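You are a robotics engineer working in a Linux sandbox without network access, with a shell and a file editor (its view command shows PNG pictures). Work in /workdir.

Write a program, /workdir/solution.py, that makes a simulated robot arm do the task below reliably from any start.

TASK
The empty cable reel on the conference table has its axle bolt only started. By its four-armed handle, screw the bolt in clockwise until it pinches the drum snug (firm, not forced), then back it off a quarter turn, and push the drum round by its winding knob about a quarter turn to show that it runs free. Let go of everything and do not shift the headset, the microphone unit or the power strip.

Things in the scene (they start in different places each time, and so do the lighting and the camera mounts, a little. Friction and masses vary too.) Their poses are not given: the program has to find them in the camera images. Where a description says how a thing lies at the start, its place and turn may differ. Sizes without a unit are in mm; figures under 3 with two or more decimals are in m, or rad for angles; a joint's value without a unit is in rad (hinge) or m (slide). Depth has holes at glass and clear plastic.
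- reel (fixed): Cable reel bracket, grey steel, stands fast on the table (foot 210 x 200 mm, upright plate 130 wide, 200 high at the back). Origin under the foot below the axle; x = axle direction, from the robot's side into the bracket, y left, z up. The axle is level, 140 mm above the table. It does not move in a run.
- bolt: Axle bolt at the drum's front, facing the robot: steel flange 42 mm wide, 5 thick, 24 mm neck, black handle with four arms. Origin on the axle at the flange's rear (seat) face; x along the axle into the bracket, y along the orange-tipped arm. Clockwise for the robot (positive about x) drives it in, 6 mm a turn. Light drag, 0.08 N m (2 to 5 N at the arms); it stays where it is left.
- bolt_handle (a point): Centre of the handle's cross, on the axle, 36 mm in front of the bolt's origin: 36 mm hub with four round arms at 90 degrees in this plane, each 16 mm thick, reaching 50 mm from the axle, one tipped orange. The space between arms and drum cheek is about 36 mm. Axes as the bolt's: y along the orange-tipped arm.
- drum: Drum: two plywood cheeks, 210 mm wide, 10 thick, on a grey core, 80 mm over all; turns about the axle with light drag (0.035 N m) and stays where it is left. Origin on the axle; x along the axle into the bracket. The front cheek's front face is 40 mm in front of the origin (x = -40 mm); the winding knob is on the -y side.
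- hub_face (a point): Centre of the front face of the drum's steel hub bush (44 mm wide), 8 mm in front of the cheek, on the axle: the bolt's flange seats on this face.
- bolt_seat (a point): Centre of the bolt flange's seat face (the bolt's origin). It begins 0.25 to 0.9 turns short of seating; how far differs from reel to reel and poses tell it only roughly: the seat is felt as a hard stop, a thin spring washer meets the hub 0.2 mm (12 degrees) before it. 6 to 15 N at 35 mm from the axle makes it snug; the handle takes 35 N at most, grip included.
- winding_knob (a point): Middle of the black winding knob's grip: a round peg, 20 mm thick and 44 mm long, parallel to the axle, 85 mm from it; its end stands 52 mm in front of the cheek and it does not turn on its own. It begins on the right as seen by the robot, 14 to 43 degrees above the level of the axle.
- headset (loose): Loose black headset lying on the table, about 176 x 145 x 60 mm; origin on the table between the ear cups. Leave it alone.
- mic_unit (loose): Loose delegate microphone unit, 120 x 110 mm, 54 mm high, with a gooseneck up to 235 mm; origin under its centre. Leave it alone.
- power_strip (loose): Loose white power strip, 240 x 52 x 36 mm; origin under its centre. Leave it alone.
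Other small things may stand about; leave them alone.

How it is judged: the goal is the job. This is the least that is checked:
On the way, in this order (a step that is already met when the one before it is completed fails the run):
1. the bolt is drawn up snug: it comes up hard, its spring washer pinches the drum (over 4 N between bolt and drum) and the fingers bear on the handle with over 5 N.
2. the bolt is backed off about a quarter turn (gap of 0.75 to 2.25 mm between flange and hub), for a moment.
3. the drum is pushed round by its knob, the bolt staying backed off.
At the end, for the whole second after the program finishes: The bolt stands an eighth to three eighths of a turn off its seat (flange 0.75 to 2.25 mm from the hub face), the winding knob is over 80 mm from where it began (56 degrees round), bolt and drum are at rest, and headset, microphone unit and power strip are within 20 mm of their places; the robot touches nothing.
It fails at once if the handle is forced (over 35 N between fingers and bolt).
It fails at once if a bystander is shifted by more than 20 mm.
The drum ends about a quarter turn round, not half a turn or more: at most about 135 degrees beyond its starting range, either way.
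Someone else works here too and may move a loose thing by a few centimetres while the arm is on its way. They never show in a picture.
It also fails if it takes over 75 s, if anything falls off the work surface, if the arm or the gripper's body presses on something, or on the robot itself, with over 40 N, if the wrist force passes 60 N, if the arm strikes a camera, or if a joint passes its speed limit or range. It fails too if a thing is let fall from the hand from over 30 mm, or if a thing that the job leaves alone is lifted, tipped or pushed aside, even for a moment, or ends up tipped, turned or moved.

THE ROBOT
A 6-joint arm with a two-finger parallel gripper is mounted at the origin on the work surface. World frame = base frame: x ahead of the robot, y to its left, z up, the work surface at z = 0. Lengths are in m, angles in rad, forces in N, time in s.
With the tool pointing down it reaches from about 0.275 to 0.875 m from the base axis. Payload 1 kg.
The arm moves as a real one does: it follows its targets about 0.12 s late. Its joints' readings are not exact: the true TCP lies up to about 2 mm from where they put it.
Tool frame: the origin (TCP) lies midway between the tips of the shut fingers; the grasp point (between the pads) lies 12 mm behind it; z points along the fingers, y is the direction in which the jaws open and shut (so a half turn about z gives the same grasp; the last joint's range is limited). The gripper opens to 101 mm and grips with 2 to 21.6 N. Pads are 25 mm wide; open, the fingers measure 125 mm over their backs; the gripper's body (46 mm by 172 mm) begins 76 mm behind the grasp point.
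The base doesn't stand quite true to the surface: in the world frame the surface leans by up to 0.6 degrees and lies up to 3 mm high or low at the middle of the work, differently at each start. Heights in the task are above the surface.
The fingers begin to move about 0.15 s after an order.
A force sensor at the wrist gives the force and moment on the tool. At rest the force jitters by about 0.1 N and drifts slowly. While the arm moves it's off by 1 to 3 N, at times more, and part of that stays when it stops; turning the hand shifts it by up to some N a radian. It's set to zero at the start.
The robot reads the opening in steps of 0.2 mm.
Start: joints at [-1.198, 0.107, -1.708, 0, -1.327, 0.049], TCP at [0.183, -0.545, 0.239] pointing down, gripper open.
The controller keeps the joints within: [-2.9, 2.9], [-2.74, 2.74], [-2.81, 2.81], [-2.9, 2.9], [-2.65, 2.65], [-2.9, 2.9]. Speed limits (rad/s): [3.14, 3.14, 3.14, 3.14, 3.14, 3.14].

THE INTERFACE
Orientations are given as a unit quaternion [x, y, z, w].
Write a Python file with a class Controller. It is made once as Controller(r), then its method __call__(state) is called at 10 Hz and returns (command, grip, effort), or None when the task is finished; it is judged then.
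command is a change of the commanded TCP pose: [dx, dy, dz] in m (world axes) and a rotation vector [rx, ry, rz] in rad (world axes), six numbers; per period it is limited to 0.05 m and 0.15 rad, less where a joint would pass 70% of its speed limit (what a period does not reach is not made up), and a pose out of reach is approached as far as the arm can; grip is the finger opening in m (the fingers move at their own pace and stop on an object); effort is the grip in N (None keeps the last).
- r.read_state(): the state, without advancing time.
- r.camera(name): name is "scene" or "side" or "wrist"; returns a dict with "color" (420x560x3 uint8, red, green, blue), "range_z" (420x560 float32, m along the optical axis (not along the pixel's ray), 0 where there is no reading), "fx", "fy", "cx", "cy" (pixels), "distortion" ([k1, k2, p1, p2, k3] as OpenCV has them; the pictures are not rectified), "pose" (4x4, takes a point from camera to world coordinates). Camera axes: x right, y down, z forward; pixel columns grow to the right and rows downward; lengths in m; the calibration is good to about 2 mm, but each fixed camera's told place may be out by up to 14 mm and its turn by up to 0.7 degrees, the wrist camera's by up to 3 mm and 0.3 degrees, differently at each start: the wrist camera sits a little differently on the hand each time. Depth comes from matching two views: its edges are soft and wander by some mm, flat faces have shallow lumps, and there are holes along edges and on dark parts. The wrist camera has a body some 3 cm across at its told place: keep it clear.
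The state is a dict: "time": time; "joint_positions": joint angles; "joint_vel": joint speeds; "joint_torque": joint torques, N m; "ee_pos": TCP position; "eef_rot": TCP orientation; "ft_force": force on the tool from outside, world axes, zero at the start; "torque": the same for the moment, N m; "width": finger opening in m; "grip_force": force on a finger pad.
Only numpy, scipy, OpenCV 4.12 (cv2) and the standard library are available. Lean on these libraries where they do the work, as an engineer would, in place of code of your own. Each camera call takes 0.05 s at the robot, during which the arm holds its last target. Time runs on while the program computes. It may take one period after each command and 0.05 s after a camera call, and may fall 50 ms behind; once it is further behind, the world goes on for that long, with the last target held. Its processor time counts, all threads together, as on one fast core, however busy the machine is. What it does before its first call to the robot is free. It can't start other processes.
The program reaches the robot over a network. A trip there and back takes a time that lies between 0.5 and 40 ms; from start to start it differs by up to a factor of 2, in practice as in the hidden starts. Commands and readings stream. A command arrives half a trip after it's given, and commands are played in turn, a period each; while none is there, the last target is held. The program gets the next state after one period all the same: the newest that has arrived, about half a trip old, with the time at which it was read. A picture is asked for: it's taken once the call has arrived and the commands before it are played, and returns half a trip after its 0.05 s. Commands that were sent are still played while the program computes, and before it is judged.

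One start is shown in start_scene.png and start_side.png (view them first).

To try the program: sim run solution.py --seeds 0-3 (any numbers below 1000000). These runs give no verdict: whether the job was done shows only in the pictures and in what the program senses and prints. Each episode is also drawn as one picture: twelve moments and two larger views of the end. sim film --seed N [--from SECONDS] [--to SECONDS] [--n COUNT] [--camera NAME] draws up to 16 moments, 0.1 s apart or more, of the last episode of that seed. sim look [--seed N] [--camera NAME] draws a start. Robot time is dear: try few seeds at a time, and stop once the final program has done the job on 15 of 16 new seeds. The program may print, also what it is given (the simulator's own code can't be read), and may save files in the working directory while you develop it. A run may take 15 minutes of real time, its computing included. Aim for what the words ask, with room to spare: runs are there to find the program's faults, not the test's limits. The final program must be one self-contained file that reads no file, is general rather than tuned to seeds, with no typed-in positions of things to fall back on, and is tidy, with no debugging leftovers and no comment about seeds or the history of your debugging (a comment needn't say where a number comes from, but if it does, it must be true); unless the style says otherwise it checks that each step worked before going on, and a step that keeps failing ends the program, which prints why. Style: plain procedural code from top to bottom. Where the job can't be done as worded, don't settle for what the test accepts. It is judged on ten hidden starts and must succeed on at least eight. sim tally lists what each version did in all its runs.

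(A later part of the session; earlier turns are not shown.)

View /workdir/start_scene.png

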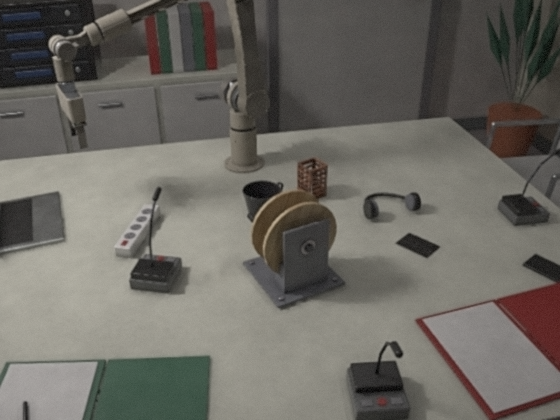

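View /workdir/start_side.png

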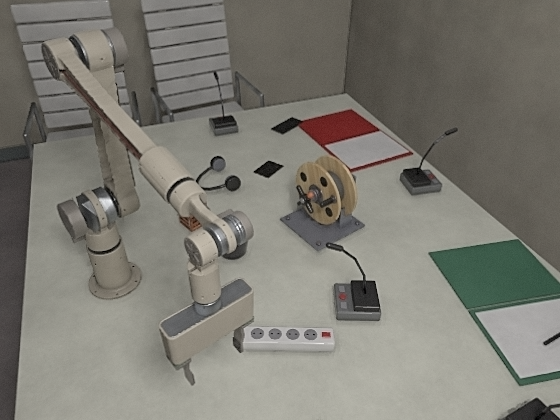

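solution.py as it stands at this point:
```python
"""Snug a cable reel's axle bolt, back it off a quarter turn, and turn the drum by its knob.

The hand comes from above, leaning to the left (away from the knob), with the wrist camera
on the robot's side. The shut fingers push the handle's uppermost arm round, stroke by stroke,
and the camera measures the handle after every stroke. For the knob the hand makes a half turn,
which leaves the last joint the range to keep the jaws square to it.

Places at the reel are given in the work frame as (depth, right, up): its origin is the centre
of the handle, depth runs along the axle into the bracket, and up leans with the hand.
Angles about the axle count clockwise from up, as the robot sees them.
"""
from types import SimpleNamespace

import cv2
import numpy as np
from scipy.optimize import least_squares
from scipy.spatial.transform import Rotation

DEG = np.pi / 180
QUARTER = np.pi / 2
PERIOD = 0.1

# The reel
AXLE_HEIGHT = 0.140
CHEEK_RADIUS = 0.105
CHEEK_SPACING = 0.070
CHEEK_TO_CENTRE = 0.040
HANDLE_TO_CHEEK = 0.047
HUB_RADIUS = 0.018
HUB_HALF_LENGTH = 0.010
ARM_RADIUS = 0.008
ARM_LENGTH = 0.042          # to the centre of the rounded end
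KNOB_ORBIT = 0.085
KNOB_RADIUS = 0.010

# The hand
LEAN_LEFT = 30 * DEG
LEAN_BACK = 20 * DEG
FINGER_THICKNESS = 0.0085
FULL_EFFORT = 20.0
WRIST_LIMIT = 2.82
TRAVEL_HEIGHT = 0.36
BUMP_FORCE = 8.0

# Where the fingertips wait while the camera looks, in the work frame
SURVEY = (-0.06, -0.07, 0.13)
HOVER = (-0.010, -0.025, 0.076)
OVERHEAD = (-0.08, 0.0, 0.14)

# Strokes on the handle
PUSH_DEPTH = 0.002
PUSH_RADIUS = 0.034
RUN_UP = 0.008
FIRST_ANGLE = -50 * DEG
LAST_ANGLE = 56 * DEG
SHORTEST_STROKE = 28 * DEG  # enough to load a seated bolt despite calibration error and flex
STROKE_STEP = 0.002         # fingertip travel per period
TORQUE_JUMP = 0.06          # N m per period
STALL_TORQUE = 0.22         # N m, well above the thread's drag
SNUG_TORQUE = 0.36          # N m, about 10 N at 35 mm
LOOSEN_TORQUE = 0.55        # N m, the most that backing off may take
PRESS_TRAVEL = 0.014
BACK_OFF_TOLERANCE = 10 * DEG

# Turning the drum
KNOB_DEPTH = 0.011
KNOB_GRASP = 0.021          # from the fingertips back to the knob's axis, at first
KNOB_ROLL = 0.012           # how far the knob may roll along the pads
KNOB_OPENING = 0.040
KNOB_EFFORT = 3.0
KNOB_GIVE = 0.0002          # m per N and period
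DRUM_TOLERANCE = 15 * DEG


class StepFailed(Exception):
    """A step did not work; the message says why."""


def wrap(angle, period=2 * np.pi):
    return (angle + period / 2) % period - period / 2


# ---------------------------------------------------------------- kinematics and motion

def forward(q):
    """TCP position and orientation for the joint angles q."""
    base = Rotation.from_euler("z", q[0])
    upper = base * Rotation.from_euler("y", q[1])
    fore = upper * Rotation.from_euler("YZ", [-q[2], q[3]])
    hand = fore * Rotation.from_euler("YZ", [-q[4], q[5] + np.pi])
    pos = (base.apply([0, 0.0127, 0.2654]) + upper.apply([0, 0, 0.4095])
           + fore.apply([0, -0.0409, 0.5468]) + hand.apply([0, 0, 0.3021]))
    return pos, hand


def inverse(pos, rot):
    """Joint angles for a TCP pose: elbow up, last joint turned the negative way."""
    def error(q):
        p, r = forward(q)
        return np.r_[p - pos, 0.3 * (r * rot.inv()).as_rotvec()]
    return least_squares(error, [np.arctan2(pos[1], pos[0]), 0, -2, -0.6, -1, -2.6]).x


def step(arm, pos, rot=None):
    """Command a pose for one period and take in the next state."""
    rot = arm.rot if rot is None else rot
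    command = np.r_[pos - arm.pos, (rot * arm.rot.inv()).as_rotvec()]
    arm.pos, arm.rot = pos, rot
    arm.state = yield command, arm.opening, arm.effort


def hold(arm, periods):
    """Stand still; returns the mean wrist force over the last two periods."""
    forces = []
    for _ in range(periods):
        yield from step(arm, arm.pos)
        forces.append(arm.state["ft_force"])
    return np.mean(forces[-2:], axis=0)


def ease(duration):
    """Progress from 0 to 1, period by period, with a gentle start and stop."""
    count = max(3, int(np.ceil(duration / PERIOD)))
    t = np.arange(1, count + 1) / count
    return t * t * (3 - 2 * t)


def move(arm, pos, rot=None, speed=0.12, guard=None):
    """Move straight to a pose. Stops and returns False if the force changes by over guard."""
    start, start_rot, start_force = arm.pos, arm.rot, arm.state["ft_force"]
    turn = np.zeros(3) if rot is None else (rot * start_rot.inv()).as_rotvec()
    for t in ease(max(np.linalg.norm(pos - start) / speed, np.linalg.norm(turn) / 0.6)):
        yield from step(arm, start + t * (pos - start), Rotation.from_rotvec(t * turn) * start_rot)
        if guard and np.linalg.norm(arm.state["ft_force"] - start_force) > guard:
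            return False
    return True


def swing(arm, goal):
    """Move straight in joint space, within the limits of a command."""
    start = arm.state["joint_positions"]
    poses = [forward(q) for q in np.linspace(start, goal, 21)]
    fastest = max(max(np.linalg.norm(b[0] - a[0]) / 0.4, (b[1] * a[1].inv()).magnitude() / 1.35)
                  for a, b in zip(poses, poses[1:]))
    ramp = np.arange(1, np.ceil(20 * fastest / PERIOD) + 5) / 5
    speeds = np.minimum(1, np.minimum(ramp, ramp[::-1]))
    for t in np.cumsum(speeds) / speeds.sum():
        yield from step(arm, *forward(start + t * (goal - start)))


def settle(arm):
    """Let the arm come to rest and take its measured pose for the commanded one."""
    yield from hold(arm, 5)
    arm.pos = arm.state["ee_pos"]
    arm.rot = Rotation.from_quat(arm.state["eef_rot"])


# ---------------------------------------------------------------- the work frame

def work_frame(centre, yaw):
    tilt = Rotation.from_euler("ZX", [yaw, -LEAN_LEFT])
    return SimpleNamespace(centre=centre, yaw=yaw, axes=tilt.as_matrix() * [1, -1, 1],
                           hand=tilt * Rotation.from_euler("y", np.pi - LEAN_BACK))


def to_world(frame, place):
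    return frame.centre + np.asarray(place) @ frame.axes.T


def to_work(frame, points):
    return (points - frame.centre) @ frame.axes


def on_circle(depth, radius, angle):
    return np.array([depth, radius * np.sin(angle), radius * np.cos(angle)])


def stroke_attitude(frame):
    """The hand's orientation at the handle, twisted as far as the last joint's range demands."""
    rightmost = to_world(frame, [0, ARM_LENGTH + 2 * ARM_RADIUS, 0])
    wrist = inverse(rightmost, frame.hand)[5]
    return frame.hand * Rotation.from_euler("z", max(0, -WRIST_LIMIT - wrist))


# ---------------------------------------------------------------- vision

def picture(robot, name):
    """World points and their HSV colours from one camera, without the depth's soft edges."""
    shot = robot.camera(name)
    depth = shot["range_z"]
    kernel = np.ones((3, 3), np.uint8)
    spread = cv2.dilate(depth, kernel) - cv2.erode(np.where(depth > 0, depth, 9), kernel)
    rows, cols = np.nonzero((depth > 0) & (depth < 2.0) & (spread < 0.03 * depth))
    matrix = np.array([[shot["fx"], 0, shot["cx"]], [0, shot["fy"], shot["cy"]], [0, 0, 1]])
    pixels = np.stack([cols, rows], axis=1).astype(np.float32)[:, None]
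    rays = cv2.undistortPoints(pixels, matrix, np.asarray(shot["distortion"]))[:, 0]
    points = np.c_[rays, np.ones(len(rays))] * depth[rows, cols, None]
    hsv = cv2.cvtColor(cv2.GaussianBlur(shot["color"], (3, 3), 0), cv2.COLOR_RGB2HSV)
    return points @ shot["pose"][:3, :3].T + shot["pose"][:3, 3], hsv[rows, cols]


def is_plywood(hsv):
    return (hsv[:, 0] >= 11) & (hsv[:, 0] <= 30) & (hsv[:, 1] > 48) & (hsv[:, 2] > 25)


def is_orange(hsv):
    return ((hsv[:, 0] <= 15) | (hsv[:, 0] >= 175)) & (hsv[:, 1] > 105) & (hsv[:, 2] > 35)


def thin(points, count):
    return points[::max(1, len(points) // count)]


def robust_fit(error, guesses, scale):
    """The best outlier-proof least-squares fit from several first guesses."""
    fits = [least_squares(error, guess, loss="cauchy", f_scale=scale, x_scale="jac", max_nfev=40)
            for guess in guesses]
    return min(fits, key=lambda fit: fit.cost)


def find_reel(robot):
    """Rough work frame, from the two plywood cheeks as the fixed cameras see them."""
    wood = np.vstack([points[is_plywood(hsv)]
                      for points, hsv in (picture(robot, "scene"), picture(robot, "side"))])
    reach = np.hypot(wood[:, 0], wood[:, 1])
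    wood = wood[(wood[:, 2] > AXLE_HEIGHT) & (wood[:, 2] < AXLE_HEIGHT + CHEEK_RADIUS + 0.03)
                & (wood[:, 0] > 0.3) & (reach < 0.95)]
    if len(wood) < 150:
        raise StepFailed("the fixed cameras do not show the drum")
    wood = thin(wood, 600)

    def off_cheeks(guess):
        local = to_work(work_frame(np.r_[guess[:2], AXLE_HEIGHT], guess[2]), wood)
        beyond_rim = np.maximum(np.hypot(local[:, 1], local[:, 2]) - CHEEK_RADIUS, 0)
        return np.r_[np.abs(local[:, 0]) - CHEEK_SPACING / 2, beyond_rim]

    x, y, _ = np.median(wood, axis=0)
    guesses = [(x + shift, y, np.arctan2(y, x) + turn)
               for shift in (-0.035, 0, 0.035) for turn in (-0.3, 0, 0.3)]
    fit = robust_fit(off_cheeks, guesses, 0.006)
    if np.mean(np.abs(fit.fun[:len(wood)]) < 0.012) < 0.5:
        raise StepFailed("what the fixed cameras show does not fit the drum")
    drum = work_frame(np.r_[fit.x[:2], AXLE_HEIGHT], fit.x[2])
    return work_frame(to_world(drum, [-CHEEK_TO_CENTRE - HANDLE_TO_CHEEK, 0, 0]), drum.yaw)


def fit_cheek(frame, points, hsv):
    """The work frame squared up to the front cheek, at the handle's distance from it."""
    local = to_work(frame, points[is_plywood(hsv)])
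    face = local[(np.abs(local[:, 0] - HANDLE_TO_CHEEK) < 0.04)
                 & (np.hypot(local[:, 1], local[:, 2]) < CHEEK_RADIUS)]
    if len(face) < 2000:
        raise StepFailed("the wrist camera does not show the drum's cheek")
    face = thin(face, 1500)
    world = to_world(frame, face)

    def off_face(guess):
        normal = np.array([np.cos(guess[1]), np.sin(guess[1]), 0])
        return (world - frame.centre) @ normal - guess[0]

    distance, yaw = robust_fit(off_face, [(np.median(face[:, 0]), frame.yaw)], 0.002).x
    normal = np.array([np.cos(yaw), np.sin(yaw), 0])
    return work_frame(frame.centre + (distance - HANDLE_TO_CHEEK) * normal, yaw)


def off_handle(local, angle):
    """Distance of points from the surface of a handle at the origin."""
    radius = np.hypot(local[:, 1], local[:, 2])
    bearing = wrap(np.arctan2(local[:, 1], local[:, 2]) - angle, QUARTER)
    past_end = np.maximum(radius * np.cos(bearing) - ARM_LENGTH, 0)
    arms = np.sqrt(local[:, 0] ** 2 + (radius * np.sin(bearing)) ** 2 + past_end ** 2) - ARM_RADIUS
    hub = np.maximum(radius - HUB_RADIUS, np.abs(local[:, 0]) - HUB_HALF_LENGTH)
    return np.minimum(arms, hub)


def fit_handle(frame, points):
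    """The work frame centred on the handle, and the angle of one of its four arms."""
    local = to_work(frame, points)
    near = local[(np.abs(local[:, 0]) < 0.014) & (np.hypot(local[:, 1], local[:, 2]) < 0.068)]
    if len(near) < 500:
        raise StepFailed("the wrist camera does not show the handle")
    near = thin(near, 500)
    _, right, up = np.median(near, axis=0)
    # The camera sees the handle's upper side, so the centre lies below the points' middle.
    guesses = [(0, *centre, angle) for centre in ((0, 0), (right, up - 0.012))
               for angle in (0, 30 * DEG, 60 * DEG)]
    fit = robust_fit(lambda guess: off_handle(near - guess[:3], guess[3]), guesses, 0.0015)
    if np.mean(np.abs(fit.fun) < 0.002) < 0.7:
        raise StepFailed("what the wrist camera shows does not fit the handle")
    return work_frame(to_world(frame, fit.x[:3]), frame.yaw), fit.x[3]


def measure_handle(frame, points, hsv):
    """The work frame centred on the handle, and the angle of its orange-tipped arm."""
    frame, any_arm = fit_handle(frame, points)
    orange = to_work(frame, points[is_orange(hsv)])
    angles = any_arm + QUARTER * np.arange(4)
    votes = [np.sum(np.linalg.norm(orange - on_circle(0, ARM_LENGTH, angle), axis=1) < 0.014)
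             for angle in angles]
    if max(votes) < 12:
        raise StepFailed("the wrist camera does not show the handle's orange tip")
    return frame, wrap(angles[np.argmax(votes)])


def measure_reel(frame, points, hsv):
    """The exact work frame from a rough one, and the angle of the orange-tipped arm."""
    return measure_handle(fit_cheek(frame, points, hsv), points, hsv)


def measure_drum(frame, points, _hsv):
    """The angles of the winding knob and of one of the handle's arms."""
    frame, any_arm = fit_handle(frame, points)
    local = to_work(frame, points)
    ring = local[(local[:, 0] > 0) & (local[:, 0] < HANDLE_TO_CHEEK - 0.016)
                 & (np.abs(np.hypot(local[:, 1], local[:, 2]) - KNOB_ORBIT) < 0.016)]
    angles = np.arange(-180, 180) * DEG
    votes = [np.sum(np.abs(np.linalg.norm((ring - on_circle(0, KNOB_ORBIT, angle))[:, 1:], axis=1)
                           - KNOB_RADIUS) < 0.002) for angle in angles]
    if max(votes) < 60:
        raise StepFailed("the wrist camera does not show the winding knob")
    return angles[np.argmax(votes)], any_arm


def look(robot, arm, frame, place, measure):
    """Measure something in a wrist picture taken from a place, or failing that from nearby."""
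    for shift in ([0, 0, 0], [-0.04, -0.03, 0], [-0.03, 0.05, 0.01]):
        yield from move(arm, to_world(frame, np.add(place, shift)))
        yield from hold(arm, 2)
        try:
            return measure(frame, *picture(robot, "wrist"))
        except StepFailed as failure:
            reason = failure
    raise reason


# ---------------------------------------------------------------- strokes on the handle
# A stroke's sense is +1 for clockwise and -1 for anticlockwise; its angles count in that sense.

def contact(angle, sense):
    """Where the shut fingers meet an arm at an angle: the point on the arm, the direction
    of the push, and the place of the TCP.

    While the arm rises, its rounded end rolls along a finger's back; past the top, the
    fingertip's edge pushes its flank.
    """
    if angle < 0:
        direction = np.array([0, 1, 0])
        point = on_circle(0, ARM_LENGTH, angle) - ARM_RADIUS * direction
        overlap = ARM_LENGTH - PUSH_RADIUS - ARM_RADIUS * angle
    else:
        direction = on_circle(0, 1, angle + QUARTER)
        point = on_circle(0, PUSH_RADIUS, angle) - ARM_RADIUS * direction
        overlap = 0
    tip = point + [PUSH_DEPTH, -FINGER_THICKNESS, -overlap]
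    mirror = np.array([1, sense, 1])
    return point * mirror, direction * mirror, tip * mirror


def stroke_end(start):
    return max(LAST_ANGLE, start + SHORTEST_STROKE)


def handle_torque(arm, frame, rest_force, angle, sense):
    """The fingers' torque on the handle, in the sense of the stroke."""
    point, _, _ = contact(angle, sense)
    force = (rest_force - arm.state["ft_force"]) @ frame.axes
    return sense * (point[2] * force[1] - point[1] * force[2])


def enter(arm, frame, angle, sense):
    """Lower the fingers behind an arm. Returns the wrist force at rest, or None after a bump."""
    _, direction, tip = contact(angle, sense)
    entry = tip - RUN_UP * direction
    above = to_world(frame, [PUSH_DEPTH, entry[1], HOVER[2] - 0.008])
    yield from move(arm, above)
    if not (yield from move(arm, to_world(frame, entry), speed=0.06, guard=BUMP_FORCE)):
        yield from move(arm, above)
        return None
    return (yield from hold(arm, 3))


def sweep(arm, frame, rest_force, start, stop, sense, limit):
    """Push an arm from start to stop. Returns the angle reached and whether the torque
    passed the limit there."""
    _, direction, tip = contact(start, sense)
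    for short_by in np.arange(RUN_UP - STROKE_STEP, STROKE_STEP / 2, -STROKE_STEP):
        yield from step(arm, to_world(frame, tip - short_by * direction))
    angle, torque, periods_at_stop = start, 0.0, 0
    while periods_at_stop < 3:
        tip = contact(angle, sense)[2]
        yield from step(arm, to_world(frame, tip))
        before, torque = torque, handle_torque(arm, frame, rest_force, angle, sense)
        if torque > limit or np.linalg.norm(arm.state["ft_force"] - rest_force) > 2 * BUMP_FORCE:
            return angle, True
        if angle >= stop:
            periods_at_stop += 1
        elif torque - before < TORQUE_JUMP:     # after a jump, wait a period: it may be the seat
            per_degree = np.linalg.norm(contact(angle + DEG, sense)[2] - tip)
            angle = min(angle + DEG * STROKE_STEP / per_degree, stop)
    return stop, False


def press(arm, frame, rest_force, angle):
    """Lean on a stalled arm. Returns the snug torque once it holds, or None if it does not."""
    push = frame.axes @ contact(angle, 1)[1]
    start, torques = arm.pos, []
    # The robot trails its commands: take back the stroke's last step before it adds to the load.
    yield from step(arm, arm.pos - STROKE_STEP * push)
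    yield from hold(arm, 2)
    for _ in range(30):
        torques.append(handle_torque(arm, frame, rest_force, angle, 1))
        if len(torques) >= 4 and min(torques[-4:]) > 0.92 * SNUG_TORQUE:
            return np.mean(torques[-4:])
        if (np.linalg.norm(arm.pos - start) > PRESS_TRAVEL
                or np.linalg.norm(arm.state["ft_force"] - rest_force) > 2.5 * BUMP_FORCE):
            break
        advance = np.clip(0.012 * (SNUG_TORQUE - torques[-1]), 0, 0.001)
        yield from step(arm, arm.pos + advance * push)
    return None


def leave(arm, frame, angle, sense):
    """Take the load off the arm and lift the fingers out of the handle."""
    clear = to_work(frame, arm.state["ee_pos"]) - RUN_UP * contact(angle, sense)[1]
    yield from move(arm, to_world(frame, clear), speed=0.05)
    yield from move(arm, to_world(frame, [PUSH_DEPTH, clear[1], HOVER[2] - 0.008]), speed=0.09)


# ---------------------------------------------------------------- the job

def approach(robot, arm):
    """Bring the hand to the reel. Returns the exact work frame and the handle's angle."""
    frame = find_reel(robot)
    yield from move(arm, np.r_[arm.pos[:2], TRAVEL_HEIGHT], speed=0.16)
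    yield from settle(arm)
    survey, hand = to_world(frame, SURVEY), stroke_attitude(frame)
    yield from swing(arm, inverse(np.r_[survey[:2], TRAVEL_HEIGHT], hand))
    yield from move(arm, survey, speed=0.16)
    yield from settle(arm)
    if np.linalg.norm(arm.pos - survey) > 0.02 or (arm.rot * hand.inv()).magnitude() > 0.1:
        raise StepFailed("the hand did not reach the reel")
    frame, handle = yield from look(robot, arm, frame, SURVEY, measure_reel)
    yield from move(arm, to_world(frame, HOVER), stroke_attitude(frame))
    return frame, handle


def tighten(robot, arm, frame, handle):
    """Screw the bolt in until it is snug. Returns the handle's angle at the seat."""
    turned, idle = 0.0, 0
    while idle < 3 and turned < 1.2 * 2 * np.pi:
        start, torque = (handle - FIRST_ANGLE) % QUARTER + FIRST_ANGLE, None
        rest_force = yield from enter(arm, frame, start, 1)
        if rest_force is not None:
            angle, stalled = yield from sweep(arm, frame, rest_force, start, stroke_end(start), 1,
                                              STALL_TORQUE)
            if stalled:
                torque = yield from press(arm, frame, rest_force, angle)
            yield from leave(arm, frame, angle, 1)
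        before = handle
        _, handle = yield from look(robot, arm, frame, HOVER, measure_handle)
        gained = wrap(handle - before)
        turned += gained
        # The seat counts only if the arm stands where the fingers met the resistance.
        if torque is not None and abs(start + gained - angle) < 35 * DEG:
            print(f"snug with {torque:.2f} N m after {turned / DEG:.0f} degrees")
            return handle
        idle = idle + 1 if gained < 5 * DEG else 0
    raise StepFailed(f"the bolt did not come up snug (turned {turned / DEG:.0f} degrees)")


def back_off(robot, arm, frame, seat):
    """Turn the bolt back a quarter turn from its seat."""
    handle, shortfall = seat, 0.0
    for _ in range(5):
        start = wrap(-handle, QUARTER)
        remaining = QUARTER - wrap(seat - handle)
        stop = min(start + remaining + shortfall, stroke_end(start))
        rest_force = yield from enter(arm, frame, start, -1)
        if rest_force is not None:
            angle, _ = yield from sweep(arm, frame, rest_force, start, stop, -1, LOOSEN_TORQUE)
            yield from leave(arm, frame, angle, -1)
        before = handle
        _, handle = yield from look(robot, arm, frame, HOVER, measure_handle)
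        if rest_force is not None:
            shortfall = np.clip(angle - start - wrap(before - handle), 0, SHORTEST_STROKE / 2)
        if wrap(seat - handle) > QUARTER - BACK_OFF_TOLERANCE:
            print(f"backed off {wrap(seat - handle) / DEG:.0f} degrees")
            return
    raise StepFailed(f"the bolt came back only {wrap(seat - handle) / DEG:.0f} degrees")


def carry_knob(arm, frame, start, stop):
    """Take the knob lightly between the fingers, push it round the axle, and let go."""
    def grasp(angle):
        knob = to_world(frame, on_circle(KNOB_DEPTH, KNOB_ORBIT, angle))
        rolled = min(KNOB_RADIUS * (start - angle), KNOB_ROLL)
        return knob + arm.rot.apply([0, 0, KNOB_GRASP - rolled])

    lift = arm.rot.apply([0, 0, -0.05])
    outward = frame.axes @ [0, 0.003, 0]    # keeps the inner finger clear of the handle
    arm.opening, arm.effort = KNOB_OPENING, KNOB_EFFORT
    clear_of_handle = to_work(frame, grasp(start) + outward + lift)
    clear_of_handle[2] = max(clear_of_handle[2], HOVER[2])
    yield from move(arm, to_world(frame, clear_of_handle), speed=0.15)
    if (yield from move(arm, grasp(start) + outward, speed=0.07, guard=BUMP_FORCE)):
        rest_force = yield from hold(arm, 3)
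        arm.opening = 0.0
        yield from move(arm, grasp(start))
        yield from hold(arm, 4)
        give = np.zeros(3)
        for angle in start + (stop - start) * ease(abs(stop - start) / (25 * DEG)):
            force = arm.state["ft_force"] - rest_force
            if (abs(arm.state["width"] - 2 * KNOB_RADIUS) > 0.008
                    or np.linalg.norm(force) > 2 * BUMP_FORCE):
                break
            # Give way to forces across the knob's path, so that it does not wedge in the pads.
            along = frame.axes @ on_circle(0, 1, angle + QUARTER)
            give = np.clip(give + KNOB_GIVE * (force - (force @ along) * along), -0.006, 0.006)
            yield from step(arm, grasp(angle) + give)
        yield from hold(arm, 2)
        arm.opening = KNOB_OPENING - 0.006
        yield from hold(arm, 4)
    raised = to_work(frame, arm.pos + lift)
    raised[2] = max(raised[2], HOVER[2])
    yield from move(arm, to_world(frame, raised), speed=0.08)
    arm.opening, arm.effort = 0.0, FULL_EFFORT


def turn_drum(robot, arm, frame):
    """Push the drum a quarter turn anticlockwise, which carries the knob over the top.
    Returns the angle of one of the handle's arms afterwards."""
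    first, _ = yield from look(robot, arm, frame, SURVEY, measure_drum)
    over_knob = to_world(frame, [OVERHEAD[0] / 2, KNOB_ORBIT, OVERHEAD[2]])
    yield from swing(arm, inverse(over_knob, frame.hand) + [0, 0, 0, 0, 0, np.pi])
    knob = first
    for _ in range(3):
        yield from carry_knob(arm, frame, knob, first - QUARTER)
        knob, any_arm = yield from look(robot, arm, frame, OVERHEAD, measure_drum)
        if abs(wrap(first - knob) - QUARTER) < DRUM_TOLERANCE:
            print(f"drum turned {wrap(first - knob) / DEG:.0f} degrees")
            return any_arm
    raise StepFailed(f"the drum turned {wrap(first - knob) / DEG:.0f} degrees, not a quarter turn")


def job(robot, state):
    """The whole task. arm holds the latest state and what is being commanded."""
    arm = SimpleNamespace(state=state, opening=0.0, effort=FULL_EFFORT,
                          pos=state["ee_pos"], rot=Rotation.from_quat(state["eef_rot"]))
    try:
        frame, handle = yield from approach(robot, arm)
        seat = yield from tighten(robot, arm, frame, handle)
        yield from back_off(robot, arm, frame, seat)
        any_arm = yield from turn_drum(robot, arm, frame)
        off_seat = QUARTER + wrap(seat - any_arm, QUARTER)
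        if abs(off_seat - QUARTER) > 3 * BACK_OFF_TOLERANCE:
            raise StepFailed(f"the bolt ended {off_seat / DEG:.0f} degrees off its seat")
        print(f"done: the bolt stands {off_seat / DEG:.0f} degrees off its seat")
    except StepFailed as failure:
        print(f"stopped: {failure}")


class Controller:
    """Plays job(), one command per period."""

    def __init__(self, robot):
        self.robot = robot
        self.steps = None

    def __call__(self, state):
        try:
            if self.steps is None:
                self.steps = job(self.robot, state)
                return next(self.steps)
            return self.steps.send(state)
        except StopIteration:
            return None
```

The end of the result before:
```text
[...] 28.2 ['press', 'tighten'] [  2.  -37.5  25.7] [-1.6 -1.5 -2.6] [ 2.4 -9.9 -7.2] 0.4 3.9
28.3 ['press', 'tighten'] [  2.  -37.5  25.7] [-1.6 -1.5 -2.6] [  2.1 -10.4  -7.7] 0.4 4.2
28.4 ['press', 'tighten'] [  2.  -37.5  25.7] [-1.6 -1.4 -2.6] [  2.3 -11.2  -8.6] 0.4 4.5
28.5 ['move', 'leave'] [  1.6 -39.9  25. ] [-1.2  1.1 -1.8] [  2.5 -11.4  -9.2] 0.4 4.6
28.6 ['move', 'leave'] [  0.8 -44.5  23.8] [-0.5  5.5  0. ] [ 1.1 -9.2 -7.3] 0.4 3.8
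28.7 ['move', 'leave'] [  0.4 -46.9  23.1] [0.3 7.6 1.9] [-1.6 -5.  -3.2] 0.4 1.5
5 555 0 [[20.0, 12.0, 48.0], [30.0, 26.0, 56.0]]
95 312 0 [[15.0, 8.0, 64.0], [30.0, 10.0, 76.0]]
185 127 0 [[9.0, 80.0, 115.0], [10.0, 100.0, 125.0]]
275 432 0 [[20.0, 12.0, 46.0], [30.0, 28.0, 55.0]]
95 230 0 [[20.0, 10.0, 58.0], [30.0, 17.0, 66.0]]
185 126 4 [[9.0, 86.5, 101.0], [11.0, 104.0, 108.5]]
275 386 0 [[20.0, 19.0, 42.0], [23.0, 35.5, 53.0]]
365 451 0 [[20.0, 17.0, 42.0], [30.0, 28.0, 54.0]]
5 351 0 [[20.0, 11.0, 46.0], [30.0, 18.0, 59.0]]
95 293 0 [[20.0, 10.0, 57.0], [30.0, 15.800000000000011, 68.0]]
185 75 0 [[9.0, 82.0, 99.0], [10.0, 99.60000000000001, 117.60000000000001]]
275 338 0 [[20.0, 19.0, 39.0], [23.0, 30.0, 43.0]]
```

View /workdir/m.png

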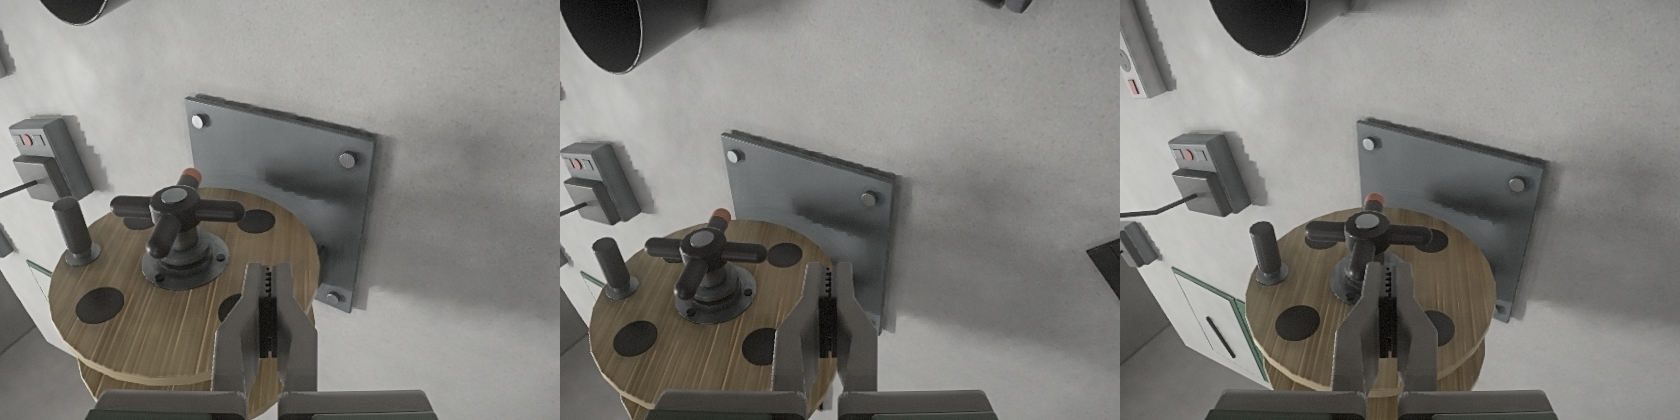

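```bash
cd /workdir; python3 - <<'E'
s=open('solution.py').read()
def rep(a,b):
    global s
    assert s.count(a)==1,a
    s=s.replace(a,b)
a=s.index('def is_orange');b=s.index('def thin(');s=s[:a]+s[b:]
a=s.index('    orange = to_work(frame, points[is_orange');b=s.index('def measure_reel')
s=s[:a]+'''    local = to_work(frame, points)
    chroma = hsv[:, 1] / 255 * hsv[:, 2]
    angles = any_arm + QUARTER * np.arange(4)
    tips = [chroma[np.linalg.norm(local - on_circle(0, ARM_LENGTH + 0.002, angle), axis=1) < 0.012]
            for angle in angles]
    # The other three tips are black, so the orange one is by far the most colourful.
    colour = [np.median(tip) if len(tip) >= 10 else 0 for tip in tips]
    if max(colour) < max(12, 2 * sorted(colour)[-2]):
        raise StepFailed("the wrist camera does not show the handle's orange tip")
    return frame, wrap(angles[np.argmax(colour)])


'''+s[b:]
rep("def fit_cheek(frame, points, hsv):","def fit_cheek(frame, points):")
rep("fit_cheek(frame, points, hsv), points","fit_cheek(frame, points), points")
rep('''    local = to_work(frame, points[is_plywood(hsv)])
    face = local[(np.abs(local[:, 0] - HANDLE_TO_CHEEK) < 0.04)
                 & (np.hypot(local[:, 1], local[:, 2]) < CHEEK_RADIUS)]
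''','''    local = to_work(frame, points)
    radius = np.hypot(local[:, 1], local[:, 2])
    face = local[(np.abs(local[:, 0] - HANDLE_TO_CHEEK) < 0.04)
                 & (radius > ARM_LENGTH + ARM_RADIUS) & (radius < CHEEK_RADIUS)]
''')
rep("(hsv[:, 1] > 48)","(hsv[:, 1] > 42)")
a=s.index('def press(');b=s.index('def leave(')
s=s[:a]+'''def press(arm, frame, rest_force, angle):
    """Lean on a stalled arm with the snug torque. Returns the highest torque felt once the
    snug torque holds, or None if it does not."""
    push = frame.axes @ contact(angle, 1)[1]
    start, torques = arm.pos, []
    # The robot trails its commands: take back the stroke's last step before it adds to the load.
    advance = -STROKE_STEP
    for _ in range(30):
        force = arm.state["ft_force"] - rest_force
        if np.linalg.norm(arm.pos - start) > PRESS_TRAVEL or np.linalg.norm(force) > 2.5 * BUMP_FORCE:
            break
        way = push if advance > 0 else -force / np.linalg.norm(force)
        yield from step(arm, arm.pos + advance * way)
        torques.append(handle_torque(arm, frame, rest_force, angle, 1))
        if len(torques) >= 3 and min(torques[-3:]) > 0.9 * SNUG_TORQUE:
            return max(torques)
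        advance = np.clip(PRESS_GAIN * (SNUG_TORQUE - torques[-1]), -0.001, 0.001)
    return None


'''.replace('''        if np.linalg.norm(arm.pos - start) > PRESS_TRAVEL or np.linalg.norm(force) > 2.5 * BUMP_FORCE:
''','''        load = np.linalg.norm(force)
        if np.linalg.norm(arm.pos - start) > PRESS_TRAVEL or load > 2.5 * BUMP_FORCE:
''').replace("-force / np.linalg.norm(force)","-force / load")+s[b:]
rep("PRESS_TRAVEL = 0.014\n","PRESS_TRAVEL = 0.014\nPRESS_GAIN = 0.006          # m per N m and period\n")
open('solution.py','w').write(s)
E
cat > a12.py <<'E'
from solution import *
import pickle,glob
class Rb:
    def __init__(s,c):s.c=c
    def camera(s,n):return s.c[n]
rng=np.random.default_rng(0)
D=[(fn,)+pickle.load(open(fn,'rb'))[::2] for fn in glob.glob('d/r_*')]+[('4007',None,pickle.load(open('d/last_5.pkl','rb')))]
for fn,f,S in D:
    g=find_reel(Rb(dict(S[:2])));P,H=picture(Rb(dict(S[2:3])),'wrist');r,a=measure_reel(g,P,H);f=f or r
    e=0
    for k in range(6):
        r2,a2=measure_reel(work_frame(f.centre+rng.uniform(-.022,.022,3)*[1,1,.3],f.yaw+rng.uniform(-.08,.08)),P,H);e=max(e,np.linalg.norm(r2.centre-f.centre),abs(r2.yaw-f.yaw)/10)
    Ps,Hs=picture(Rb(dict(S[:1])),'scene');l=to_work(f,Ps);m=(abs(l[:,0]-.087)<.06)&(np.hypot(l[:,1],l[:,2])<.11)&(Ps[:,2]>.215)
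    C=[]
    for x in S[2:(None if fn=='4007' else -1)]:
        P,H=picture(Rb(dict([x])),'wrist');h,a=fit_handle(f,P);l=to_work(h,P);ch=H[:,1]/255*H[:,2]
        t=[ch[np.linalg.norm(l-on_circle(0,.044,a+k*QUARTER),axis=1)<.012] for k in range(4)];C.append(sorted(np.median(x) if len(x)>=10 else 0 for x in t)[-2:])
    C=np.array(C);print(fn,(to_work(f,g.centre)*1e3).round(),round((g.yaw-f.yaw)/DEG),'refit %.1f'%(e*1e3),'woodS',np.median(Hs[m,1]),'2nd max %.0f  best min %.0f'%(C[:,0].max(),C[:,1].min()))
E
python3 a12.py; awk 'length>100' solution.py; cat solution.py dbg_tail.py > dbg.py; sim run dbg.py --seeds 4003,4007,1005 | grep -v -e ' t[0-9]' -e drawn
```

```text
d/r_0.632_0.017.pkl [-3. -5. -2.] 0 refit 0.2 woodS 70.0 2nd max 5  best min 62
d/r_0.619_0.024.pkl [ 1.  7. -7.] 1 refit 0.4 woodS 81.0 2nd max 3  best min 65
d/r_0.519_-0.134.pkl [-3. -3. -1.] 3 refit 0.3 woodS 86.0 2nd max 3  best min 80
d/r_0.557_-0.147.pkl [-0. -1.  4.] 0 refit 0.3 woodS 76.0 2nd max 3  best min 68
d/r_0.555_0.019.pkl [ 8. -7.  7.] 0 refit 0.3 woodS 88.0 2nd max 4  best min 50
d/r_0.574_0.171.pkl [10.  6. -5.] 0 refit 0.2 woodS 86.0 2nd max 6  best min 85
d/r_0.632_0.018.pkl [-3. -4. -2.] 0 refit 0.3 woodS 70.0 2nd max 5  best min 60
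d/r_0.478_-0.097.pkl [11.  1.  2.] 0 refit 0.4 woodS 89.0 2nd max 5  best min 61
d/r_0.479_0.066.pkl [10.  8. -2.] 0 refit 0.3 woodS 87.0 2nd max 5  best min 69
d/r_0.542_-0.145.pkl [10. 13. -4.] 3 refit 0.4 woodS 71.0 2nd max 4  best min 69
d/r_0.457_-0.110.pkl [-1.  2.  1.] 3 refit 0.3 woodS 81.0 2nd max 3  best min 62
d/r_0.611_-0.025.pkl [ -1. -12.   4.] -1 refit 0.2 woodS 82.0 2nd max 3  best min 60
d/r_0.573_0.055.pkl [14.  6. -3.] 1 refit 0.4 woodS 74.0 2nd max 2  best min 53
d/r_0.543_-0.145.pkl [ 9. 13. -4.] 3 refit 0.2 woodS 71.0 2nd max 4  best min 68
d/r_0.502_-0.021.pkl [ 8.  2. -5.] 0 refit 0.3 woodS 78.0 2nd max 4  best min 59
d/r_0.618_0.022.pkl [-2.  1. -1.] 0 refit 0.3 woodS 76.0 2nd max 4  best min 64
d/r_0.471_0.010.pkl [ 7. -2.  4.] 0 refit 0.3 woodS 73.0 2nd max 4  best min 66
4007 [7. 1. 3.] 0 refit 0.2 woodS 76.0 2nd max 3  best min 41
seed 4003: ran (54.58 s, 0.18 s of it while the program computed)
  peaks (forces smoothed over 0.04 s; joint_speed as a share of its limit): {'wrist_N': 10.81, 'joint_speed': 0.37}
  printed:
    reel [0.471 0.01  0.138] 0.4 coarse err [-6.8  2.1 -3.7]
    snug with 0.37 N m after 194 degrees
    backed off 91 degrees
    drum turned 95 degrees
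    done: the bolt stands 91 degrees off its seat
    qmin [-1.2  -0.47 -2.36 -0.77 -1.55 -2.52] qmax [ 0.78  0.11 -1.53  0.   -0.85  0.76]
    d/r_0.471_0.010.pkl
seed 4007: ran (57.55 s, 0.12 s of it while the program computed)
  peaks (forces smoothed over 0.04 s; joint_speed as a share of its limit): {'wrist_N': 9.42, 'joint_speed': 0.39}
  printed:
    reel [0.548 0.092 0.137] -13.6 coarse err [-6.4 -1.2 -2.9]
    snug with 0.34 N m after 278 degrees
    backed off 89 degrees
    drum turned 91 degrees
    done: the bolt stands 89 degrees off its seat
    qmin [-1.2  -0.05 -2.07 -0.71 -1.64 -2.25] qmax [ 0.75  0.28 -1.52  0.   -1.1   1.01]
    d/r_0.548_0.092.pkl
seed 1005: ran (54.53 s, 0.17 s of it while the program computed)
  peaks (forces smoothed over 0.04 s; joint_speed as a share of its limit): {'wrist_N': 12.7, 'joint_speed': 0.36}
  printed:
    reel [ 0.542 -0.145  0.137] 9.4 coarse err [ -8.9 -13.1   4.1]
    snug with 0.41 N m after 308 degrees
    backed off 88 degrees
    drum turned 93 degrees
    done: the bolt stands 88 degrees off its seat
    qmin [-1.2  -0.54 -2.39 -0.8  -1.55 -2.82] qmax [ 0.32  0.11 -1.53  0.   -0.56  0.22]
    d/r_0.542_-0.145.pkl
3 run
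```

```bash
cd /workdir; sim run solution.py --seeds 5000-5007
```

```text
seed 5000: ran (56.73 s, 0.13 s of it while the program computed)
  peaks (forces smoothed over 0.04 s; joint_speed as a share of its limit): {'wrist_N': 10.24, 'joint_speed': 0.39}
  printed:
    snug with 0.39 N m after 281 degrees
    backed off 91 degrees
    drum turned 95 degrees
    done: the bolt stands 91 degrees off its seat
seed 5001: ran (49.08 s, 0.19 s of it while the program computed)
  peaks (forces smoothed over 0.04 s; joint_speed as a share of its limit): {'wrist_N': 11.33, 'joint_speed': 0.38}
  printed:
    snug with 0.38 N m after 146 degrees
    backed off 93 degrees
    drum turned 95 degrees
    done: the bolt stands 93 degrees off its seat
seed 5002: ran (55.8 s, 0.11 s of it while the program computed)
  peaks (forces smoothed over 0.04 s; joint_speed as a share of its limit): {'wrist_N': 10.62, 'joint_speed': 0.37}
  printed:
    snug with 0.35 N m after 253 degrees
    backed off 93 degrees
    drum turned 94 degrees
    done: the bolt stands 93 degrees off its seat
seed 5003: ran (55.26 s, 0.16 s of it while the program computed)
  peaks (forces smoothed over 0.04 s; joint_speed as a share of its limit): {'wrist_N': 8.83, 'joint_speed': 0.37}
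  printed:
    snug with 0.35 N m after 225 degrees
    backed off 89 degrees
    drum turned 90 degrees
    done: the bolt stands 89 degrees off its seat
seed 5004: ran (55.38 s, 0.1 s of it while the program computed)
  peaks (forces smoothed over 0.04 s; joint_speed as a share of its limit): {'wrist_N': 10.83, 'joint_speed': 0.36}
  printed:
    snug with 0.36 N m after 306 degrees
    backed off 88 degrees
    drum turned 93 degrees
    done: the bolt stands 88 degrees off its seat
seed 5005: ran (47.05 s, 0.11 s of it while the program computed)
  peaks (forces smoothed over 0.04 s; joint_speed as a share of its limit): {'wrist_N': 9.36, 'joint_speed': 0.38}
  printed:
    snug with 0.41 N m after 113 degrees
    backed off 91 degrees
    drum turned 94 degrees
    done: the bolt stands 92 degrees off its seat
seed 5006: ran (51.43 s, 0.06 s of it while the program computed)
  peaks (forces smoothed over 0.04 s; joint_speed as a share of its limit): {'wrist_N': 10.13, 'joint_speed': 0.38}
  printed:
    snug with 0.35 N m after 214 degrees
    backed off 91 degrees
    drum turned 90 degrees
    done: the bolt stands 91 degrees off its seat
seed 5007: ran (61.47 s, 0.11 s of it while the program computed)
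  peaks (forces smoothed over 0.04 s; joint_speed as a share of its limit): {'wrist_N': 8.34, 'joint_speed': 0.38}
  printed:
    snug with 0.35 N m after 309 degrees
    backed off 88 degrees
    drum turned 91 degrees
    done: the bolt stands 88 degrees off its seat
seed 5000 drawn, picture: /workdir/pics/film_79_5000.png
seed 5001 drawn, picture: /workdir/pics/film_79_5001.png
seed 5002 drawn, picture: /workdir/pics/film_79_5002.png
seed 5003 drawn, picture: /workdir/pics/film_79_5003.png
seed 5004 drawn, picture: /workdir/pics/film_79_5004.png
seed 5005 drawn, picture: /workdir/pics/film_79_5005.png
seed 5006 drawn, picture: /workdir/pics/film_79_5006.png
seed 5007 drawn, picture: /workdir/pics/film_79_5007.png
8 run
```

```bash
cd /workdir; sim run solution.py --seeds 5008-5015; python3 - <<'E'
import cv2,glob,numpy as np
fs=sorted(glob.glob('pics/film_*_50[01][0-9].png'),key=lambda f:f[-8:]);T=[]
for f in fs:
    i=cv2.imread(f)
    T.append(np.hstack([i[:225,:300],i[450:675,900:1200],cv2.resize(i[675:,:600],(300,225))]))
cv2.imwrite('m.png',np.vstack([np.hstack(T[k:k+2]) for k in range(0,16,2)]))
E
```

View /workdir/m.png

```text
seed 5008: ran (54.72 s, 0.17 s of it while the program computed)
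  peaks (forces smoothed over 0.04 s; joint_speed as a share of its limit): {'wrist_N': 11.3, 'joint_speed': 0.35}
  printed:
    snug with 0.37 N m after 321 degrees
    backed off 84 degrees
    drum turned 94 degrees
    done: the bolt stands 84 degrees off its seat
seed 5009: ran (55.04 s, 0.12 s of it while the program computed)
  peaks (forces smoothed over 0.04 s; joint_speed as a share of its limit): {'wrist_N': 9.04, 'joint_speed': 0.38}
  printed:
    snug with 0.34 N m after 232 degrees
    backed off 91 degrees
    drum turned 92 degrees
    done: the bolt stands 92 degrees off its seat
seed 5010: ran (47.12 s, 0.1 s of it while the program computed)
  peaks (forces smoothed over 0.04 s; joint_speed as a share of its limit): {'wrist_N': 8.69, 'joint_speed': 0.38}
  printed:
    snug with 0.37 N m after 116 degrees
    backed off 90 degrees
    drum turned 90 degrees
    done: the bolt stands 90 degrees off its seat
seed 5011: ran (43.95 s, 0.15 s of it while the program computed)
  peaks (forces smoothed over 0.04 s; joint_speed as a share of its limit): {'wrist_N': 10.47, 'joint_speed': 0.38}
  printed:
    snug with 0.34 N m after 93 degrees
    backed off 92 degrees
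    drum turned 90 degrees
    done: the bolt stands 92 degrees off its seat
seed 5012: ran (50.78 s, 0.11 s of it while the program computed)
  peaks (forces smoothed over 0.04 s; joint_speed as a share of its limit): {'wrist_N': 10.12, 'joint_speed': 0.38}
  printed:
    snug with 0.34 N m after 222 degrees
    backed off 90 degrees
    drum turned 90 degrees
    done: the bolt stands 90 degrees off its seat
seed 5013: ran (56.12 s)
  peaks (forces smoothed over 0.04 s; joint_speed as a share of its limit): {'wrist_N': 10.13, 'joint_speed': 0.39}
  printed:
    snug with 0.33 N m after 228 degrees
    backed off 91 degrees
    drum turned 93 degrees
    done: the bolt stands 91 degrees off its seat
seed 5014: ran (43.07 s, 0.15 s of it while the program computed)
  peaks (forces smoothed over 0.04 s; joint_speed as a share of its limit): {'wrist_N': 10.18, 'joint_speed': 0.37}
  printed:
    snug with 0.35 N m after 161 degrees
    backed off 87 degrees
    drum turned 94 degrees
    done: the bolt stands 87 degrees off its seat
seed 5015: ran (54.61 s, 0.16 s of it while the program computed)
  peaks (forces smoothed over 0.04 s; joint_speed as a share of its limit): {'wrist_N': 10.54, 'joint_speed': 0.37}
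  printed:
    snug with 0.35 N m after 233 degrees
    backed off 99 degrees
    drum turned 95 degrees
    done: the bolt stands 99 degrees off its seat
seed 5008 drawn, picture: /workdir/pics/film_87_5008.png
seed 5009 drawn, picture: /workdir/pics/film_87_5009.png
seed 5010 drawn, picture: /workdir/pics/film_87_5010.png
seed 5011 drawn, picture: /workdir/pics/film_87_5011.png
seed 5012 drawn, picture: /workdir/pics/film_87_5012.png
seed 5013 drawn, picture: /workdir/pics/film_87_5013.png
seed 5014 drawn, picture: /workdir/pics/film_87_5014.png
seed 5015 drawn, picture: /workdir/pics/film_87_5015.png
8 run
```

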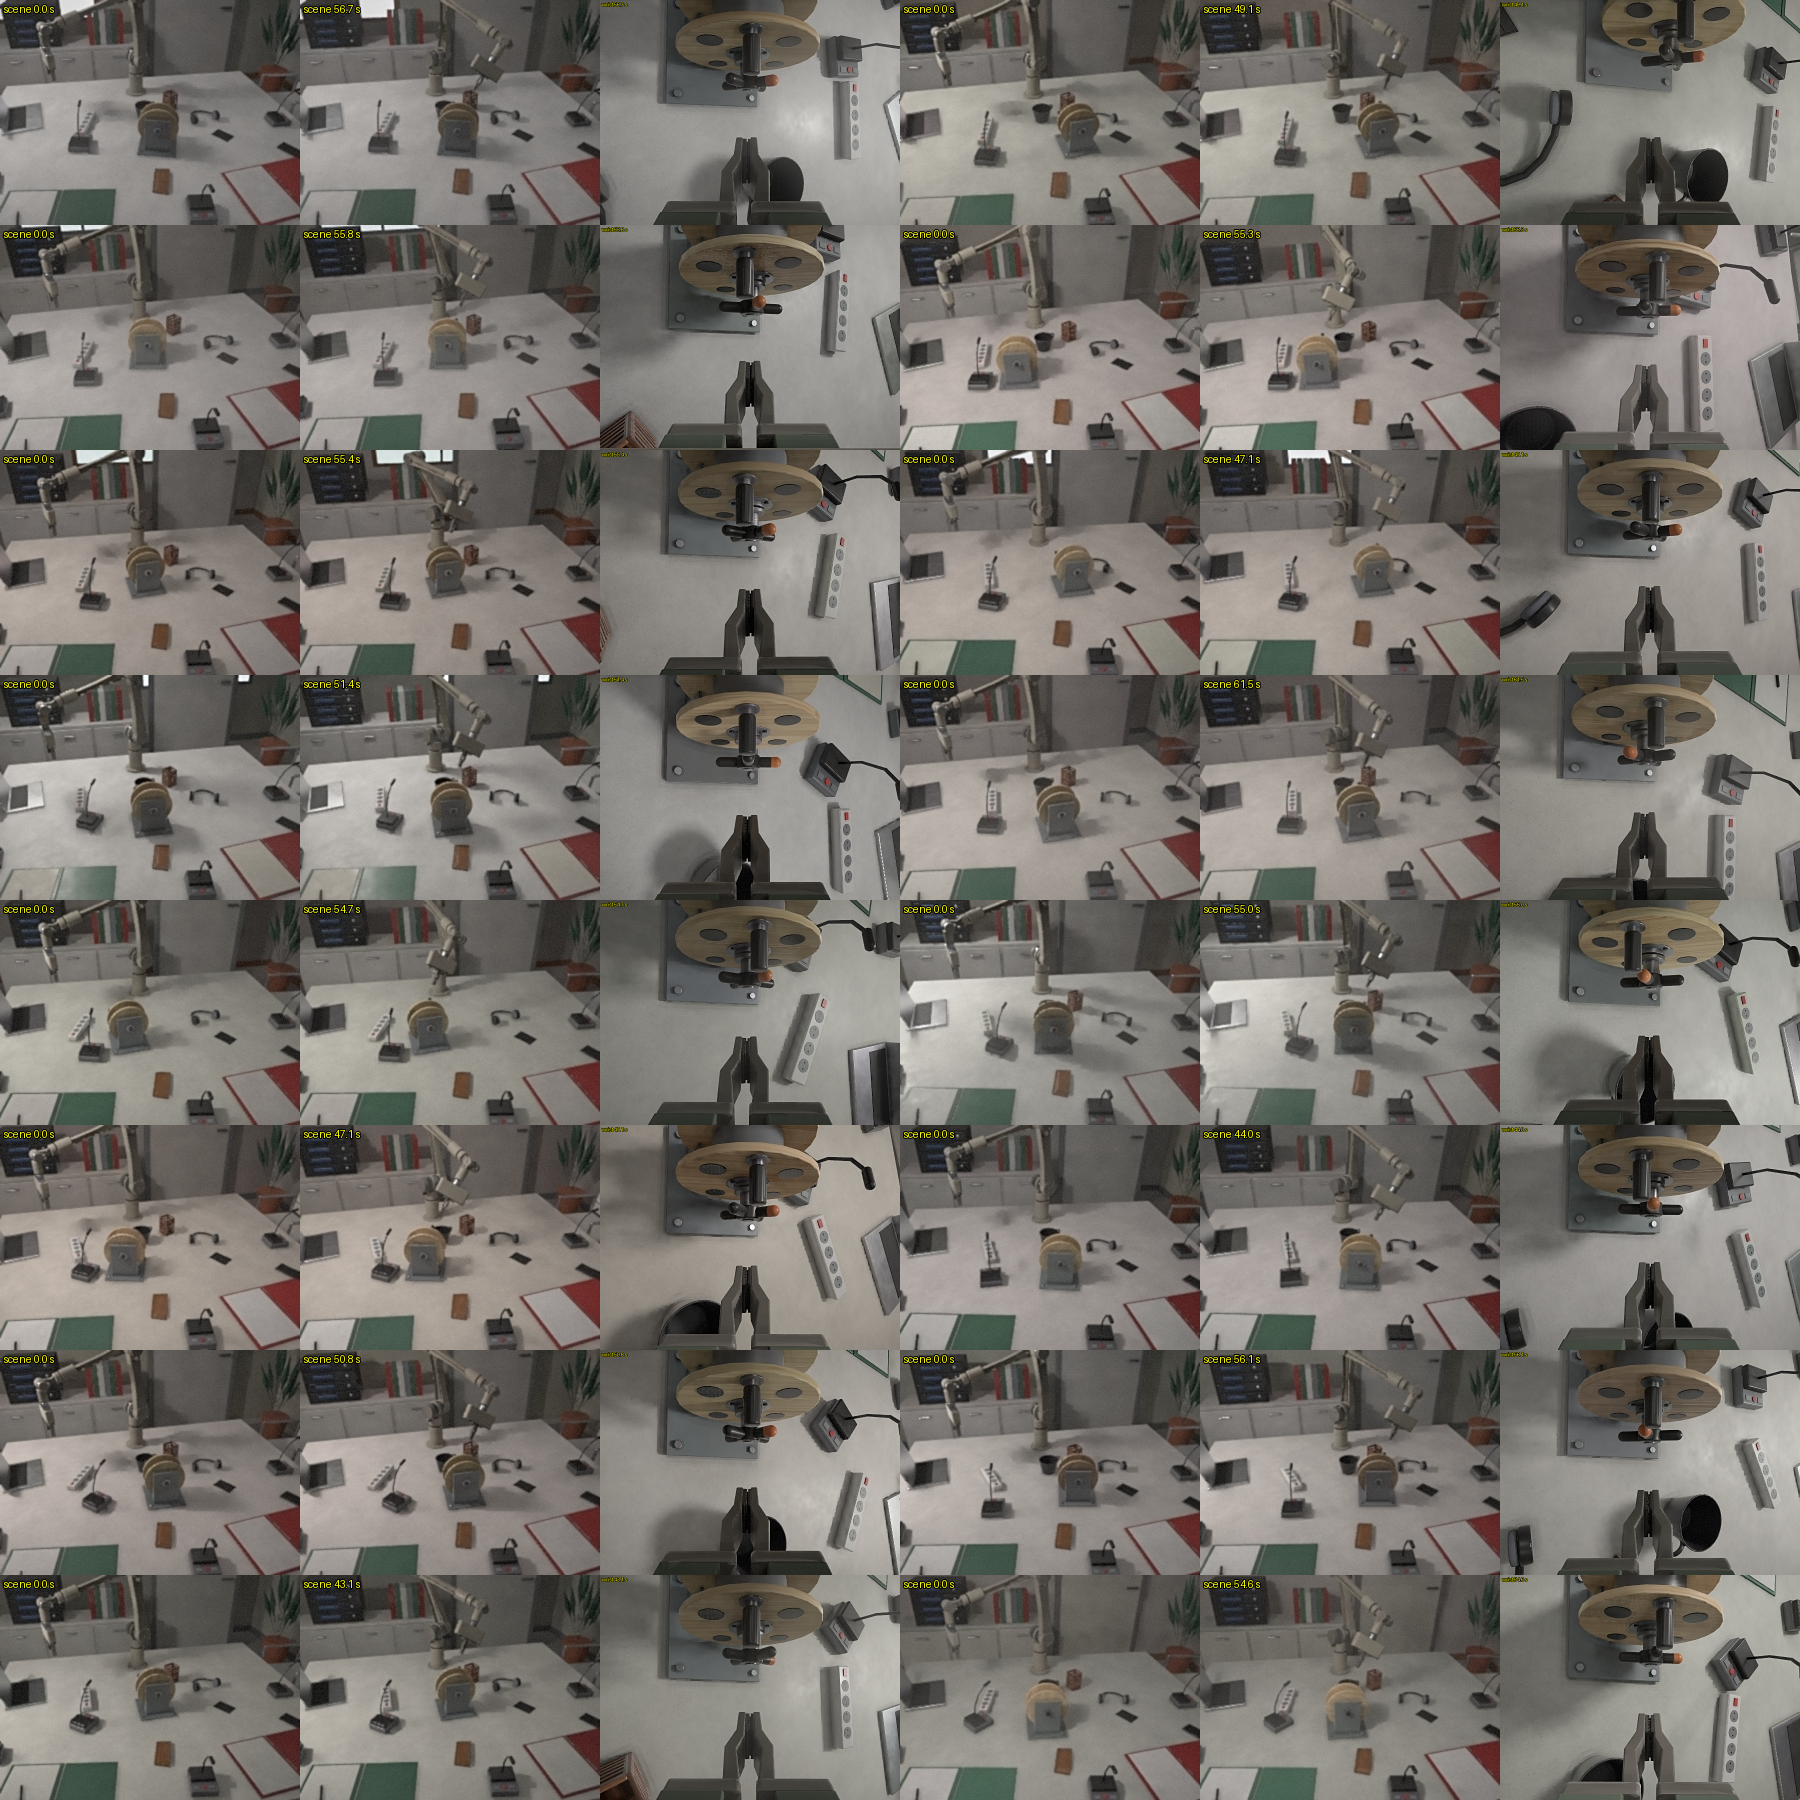

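```bash
cd /workdir; sim tally | tail -40; grep -n -i "seed\|debug\|open(\|pickle" solution.py; for c in $(grep -o "^[A-Z_]* =" solution.py | tr -d ' ='); do [ $(grep -c "\b$c\b" solution.py) -lt 2 ] && echo unused $c; done; grep -n "#" solution.py | grep -v -- ---; wc -l solution.py; mkdir -p dev; mv a[0-9]*.py p[0-9].py base.py k.py u.py dbg*.py t*.txt m.png d dev/; ls
```

```text
versions 1-6: 18 runs
version 7, dbg.py: 3 runs, on seeds 1,6-7; peak wrist force 11 N, highest fall 0 mm, largest shift of a thing to be left alone 0 mm
version 8, solution.py: 8 runs, on seeds 1000-1007; peak wrist force 16 N, highest fall 0 mm, largest shift of a thing to be left alone 0 mm
version 9, dbg.py: 2 runs, on seeds 1001,1005; peak wrist force 16 N, highest fall 0 mm, largest shift of a thing to be left alone 0 mm
version 10, dbg.py: 4 runs, on seeds 1001-1002,1005,2006; peak wrist force 13 N, highest fall 0 mm, largest shift of a thing to be left alone 0 mm
version 11, solution.py: 8 runs, on seeds 2000-2007; peak wrist force 12 N, highest fall 0 mm, largest shift of a thing to be left alone 0 mm
version 12, dbg.py: 4 runs, on seeds 1005,2005-2006,3001; peak wrist force 14 N, highest fall 0 mm, largest shift of a thing to be left alone 0 mm
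version 13, solution.py: 8 runs, on seeds 3000-3007; peak wrist force 12 N, highest fall 0 mm, largest shift of a thing to be left alone 0 mm
version 14, dbg.py: 3 runs, on seeds 0,2006,3001; peak wrist force 12 N, highest fall 0 mm, largest shift of a thing to be left alone 0 mm
version 15, solution.py: 8 runs, on seeds 4000-4007; peak wrist force 13 N, highest fall 0 mm, largest shift of a thing to be left alone 0 mm
version 16, dbg.py: 2 runs, on seeds 4003,4007; peak wrist force 13 N, highest fall 0 mm, largest shift of a thing to be left alone 0 mm
version 17, dbg.py: 3 runs, on seeds 1005,4003,4007; peak wrist force 13 N, highest fall 0 mm, largest shift of a thing to be left alone 0 mm
version 18, solution.py as it stands: 16 runs, on seeds 5000-5015; peak wrist force 11 N, highest fall 0 mm, largest shift of a thing to be left alone 0 mm
23:# The reel
32:ARM_LENGTH = 0.042          # to the centre of the rounded end
36:# The hand
45:# Where the fingertips wait while the camera looks, in the work frame
50:# Strokes on the handle
56:SHORTEST_STROKE = 28 * DEG  # enough to load a seated bolt despite calibration error and flex
57:STROKE_STEP = 0.002         # fingertip travel per period
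58:TORQUE_JUMP = 0.06          # N m per period
59:STALL_TORQUE = 0.22         # N m, well above the thread's drag
60:SNUG_TORQUE = 0.36          # N m, about 10 N at 35 mm
61:LOOSEN_TORQUE = 0.55        # N m, the most that backing off may take
63:PRESS_GAIN = 0.006          # m per N m and period
66:# Turning the drum
68:KNOB_GRASP = 0.021          # from the fingertips back to the knob's axis, at first
69:KNOB_ROLL = 0.012           # how far the knob may roll along the pads
72:KNOB_GIVE = 0.0002          # m per N and period
282:    # The camera sees the handle's upper side, so the centre lies below the points' middle.
299:    # The other three tips are black, so the orange one is by far the most colourful.
338:# A stroke's sense is +1 for clockwise and -1 for anticlockwise; its angles count in that sense.
398:        elif torque - before < TORQUE_JUMP:     # after a jump, wait a period: it may be the seat
409:    # The robot trails its commands: take back the stroke's last step before it adds to the load.
466:        # The seat counts only if the arm stands where the fingers met the resistance.
503:    outward = frame.axes @ [0, 0.003, 0]    # keeps the inner finger clear of the handle
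519:            # Give way to forces across the knob's path, so that it does not wedge in the pads.
579 solution.py
dev
pics
solution.py
start_scene.png
start_side.png
```

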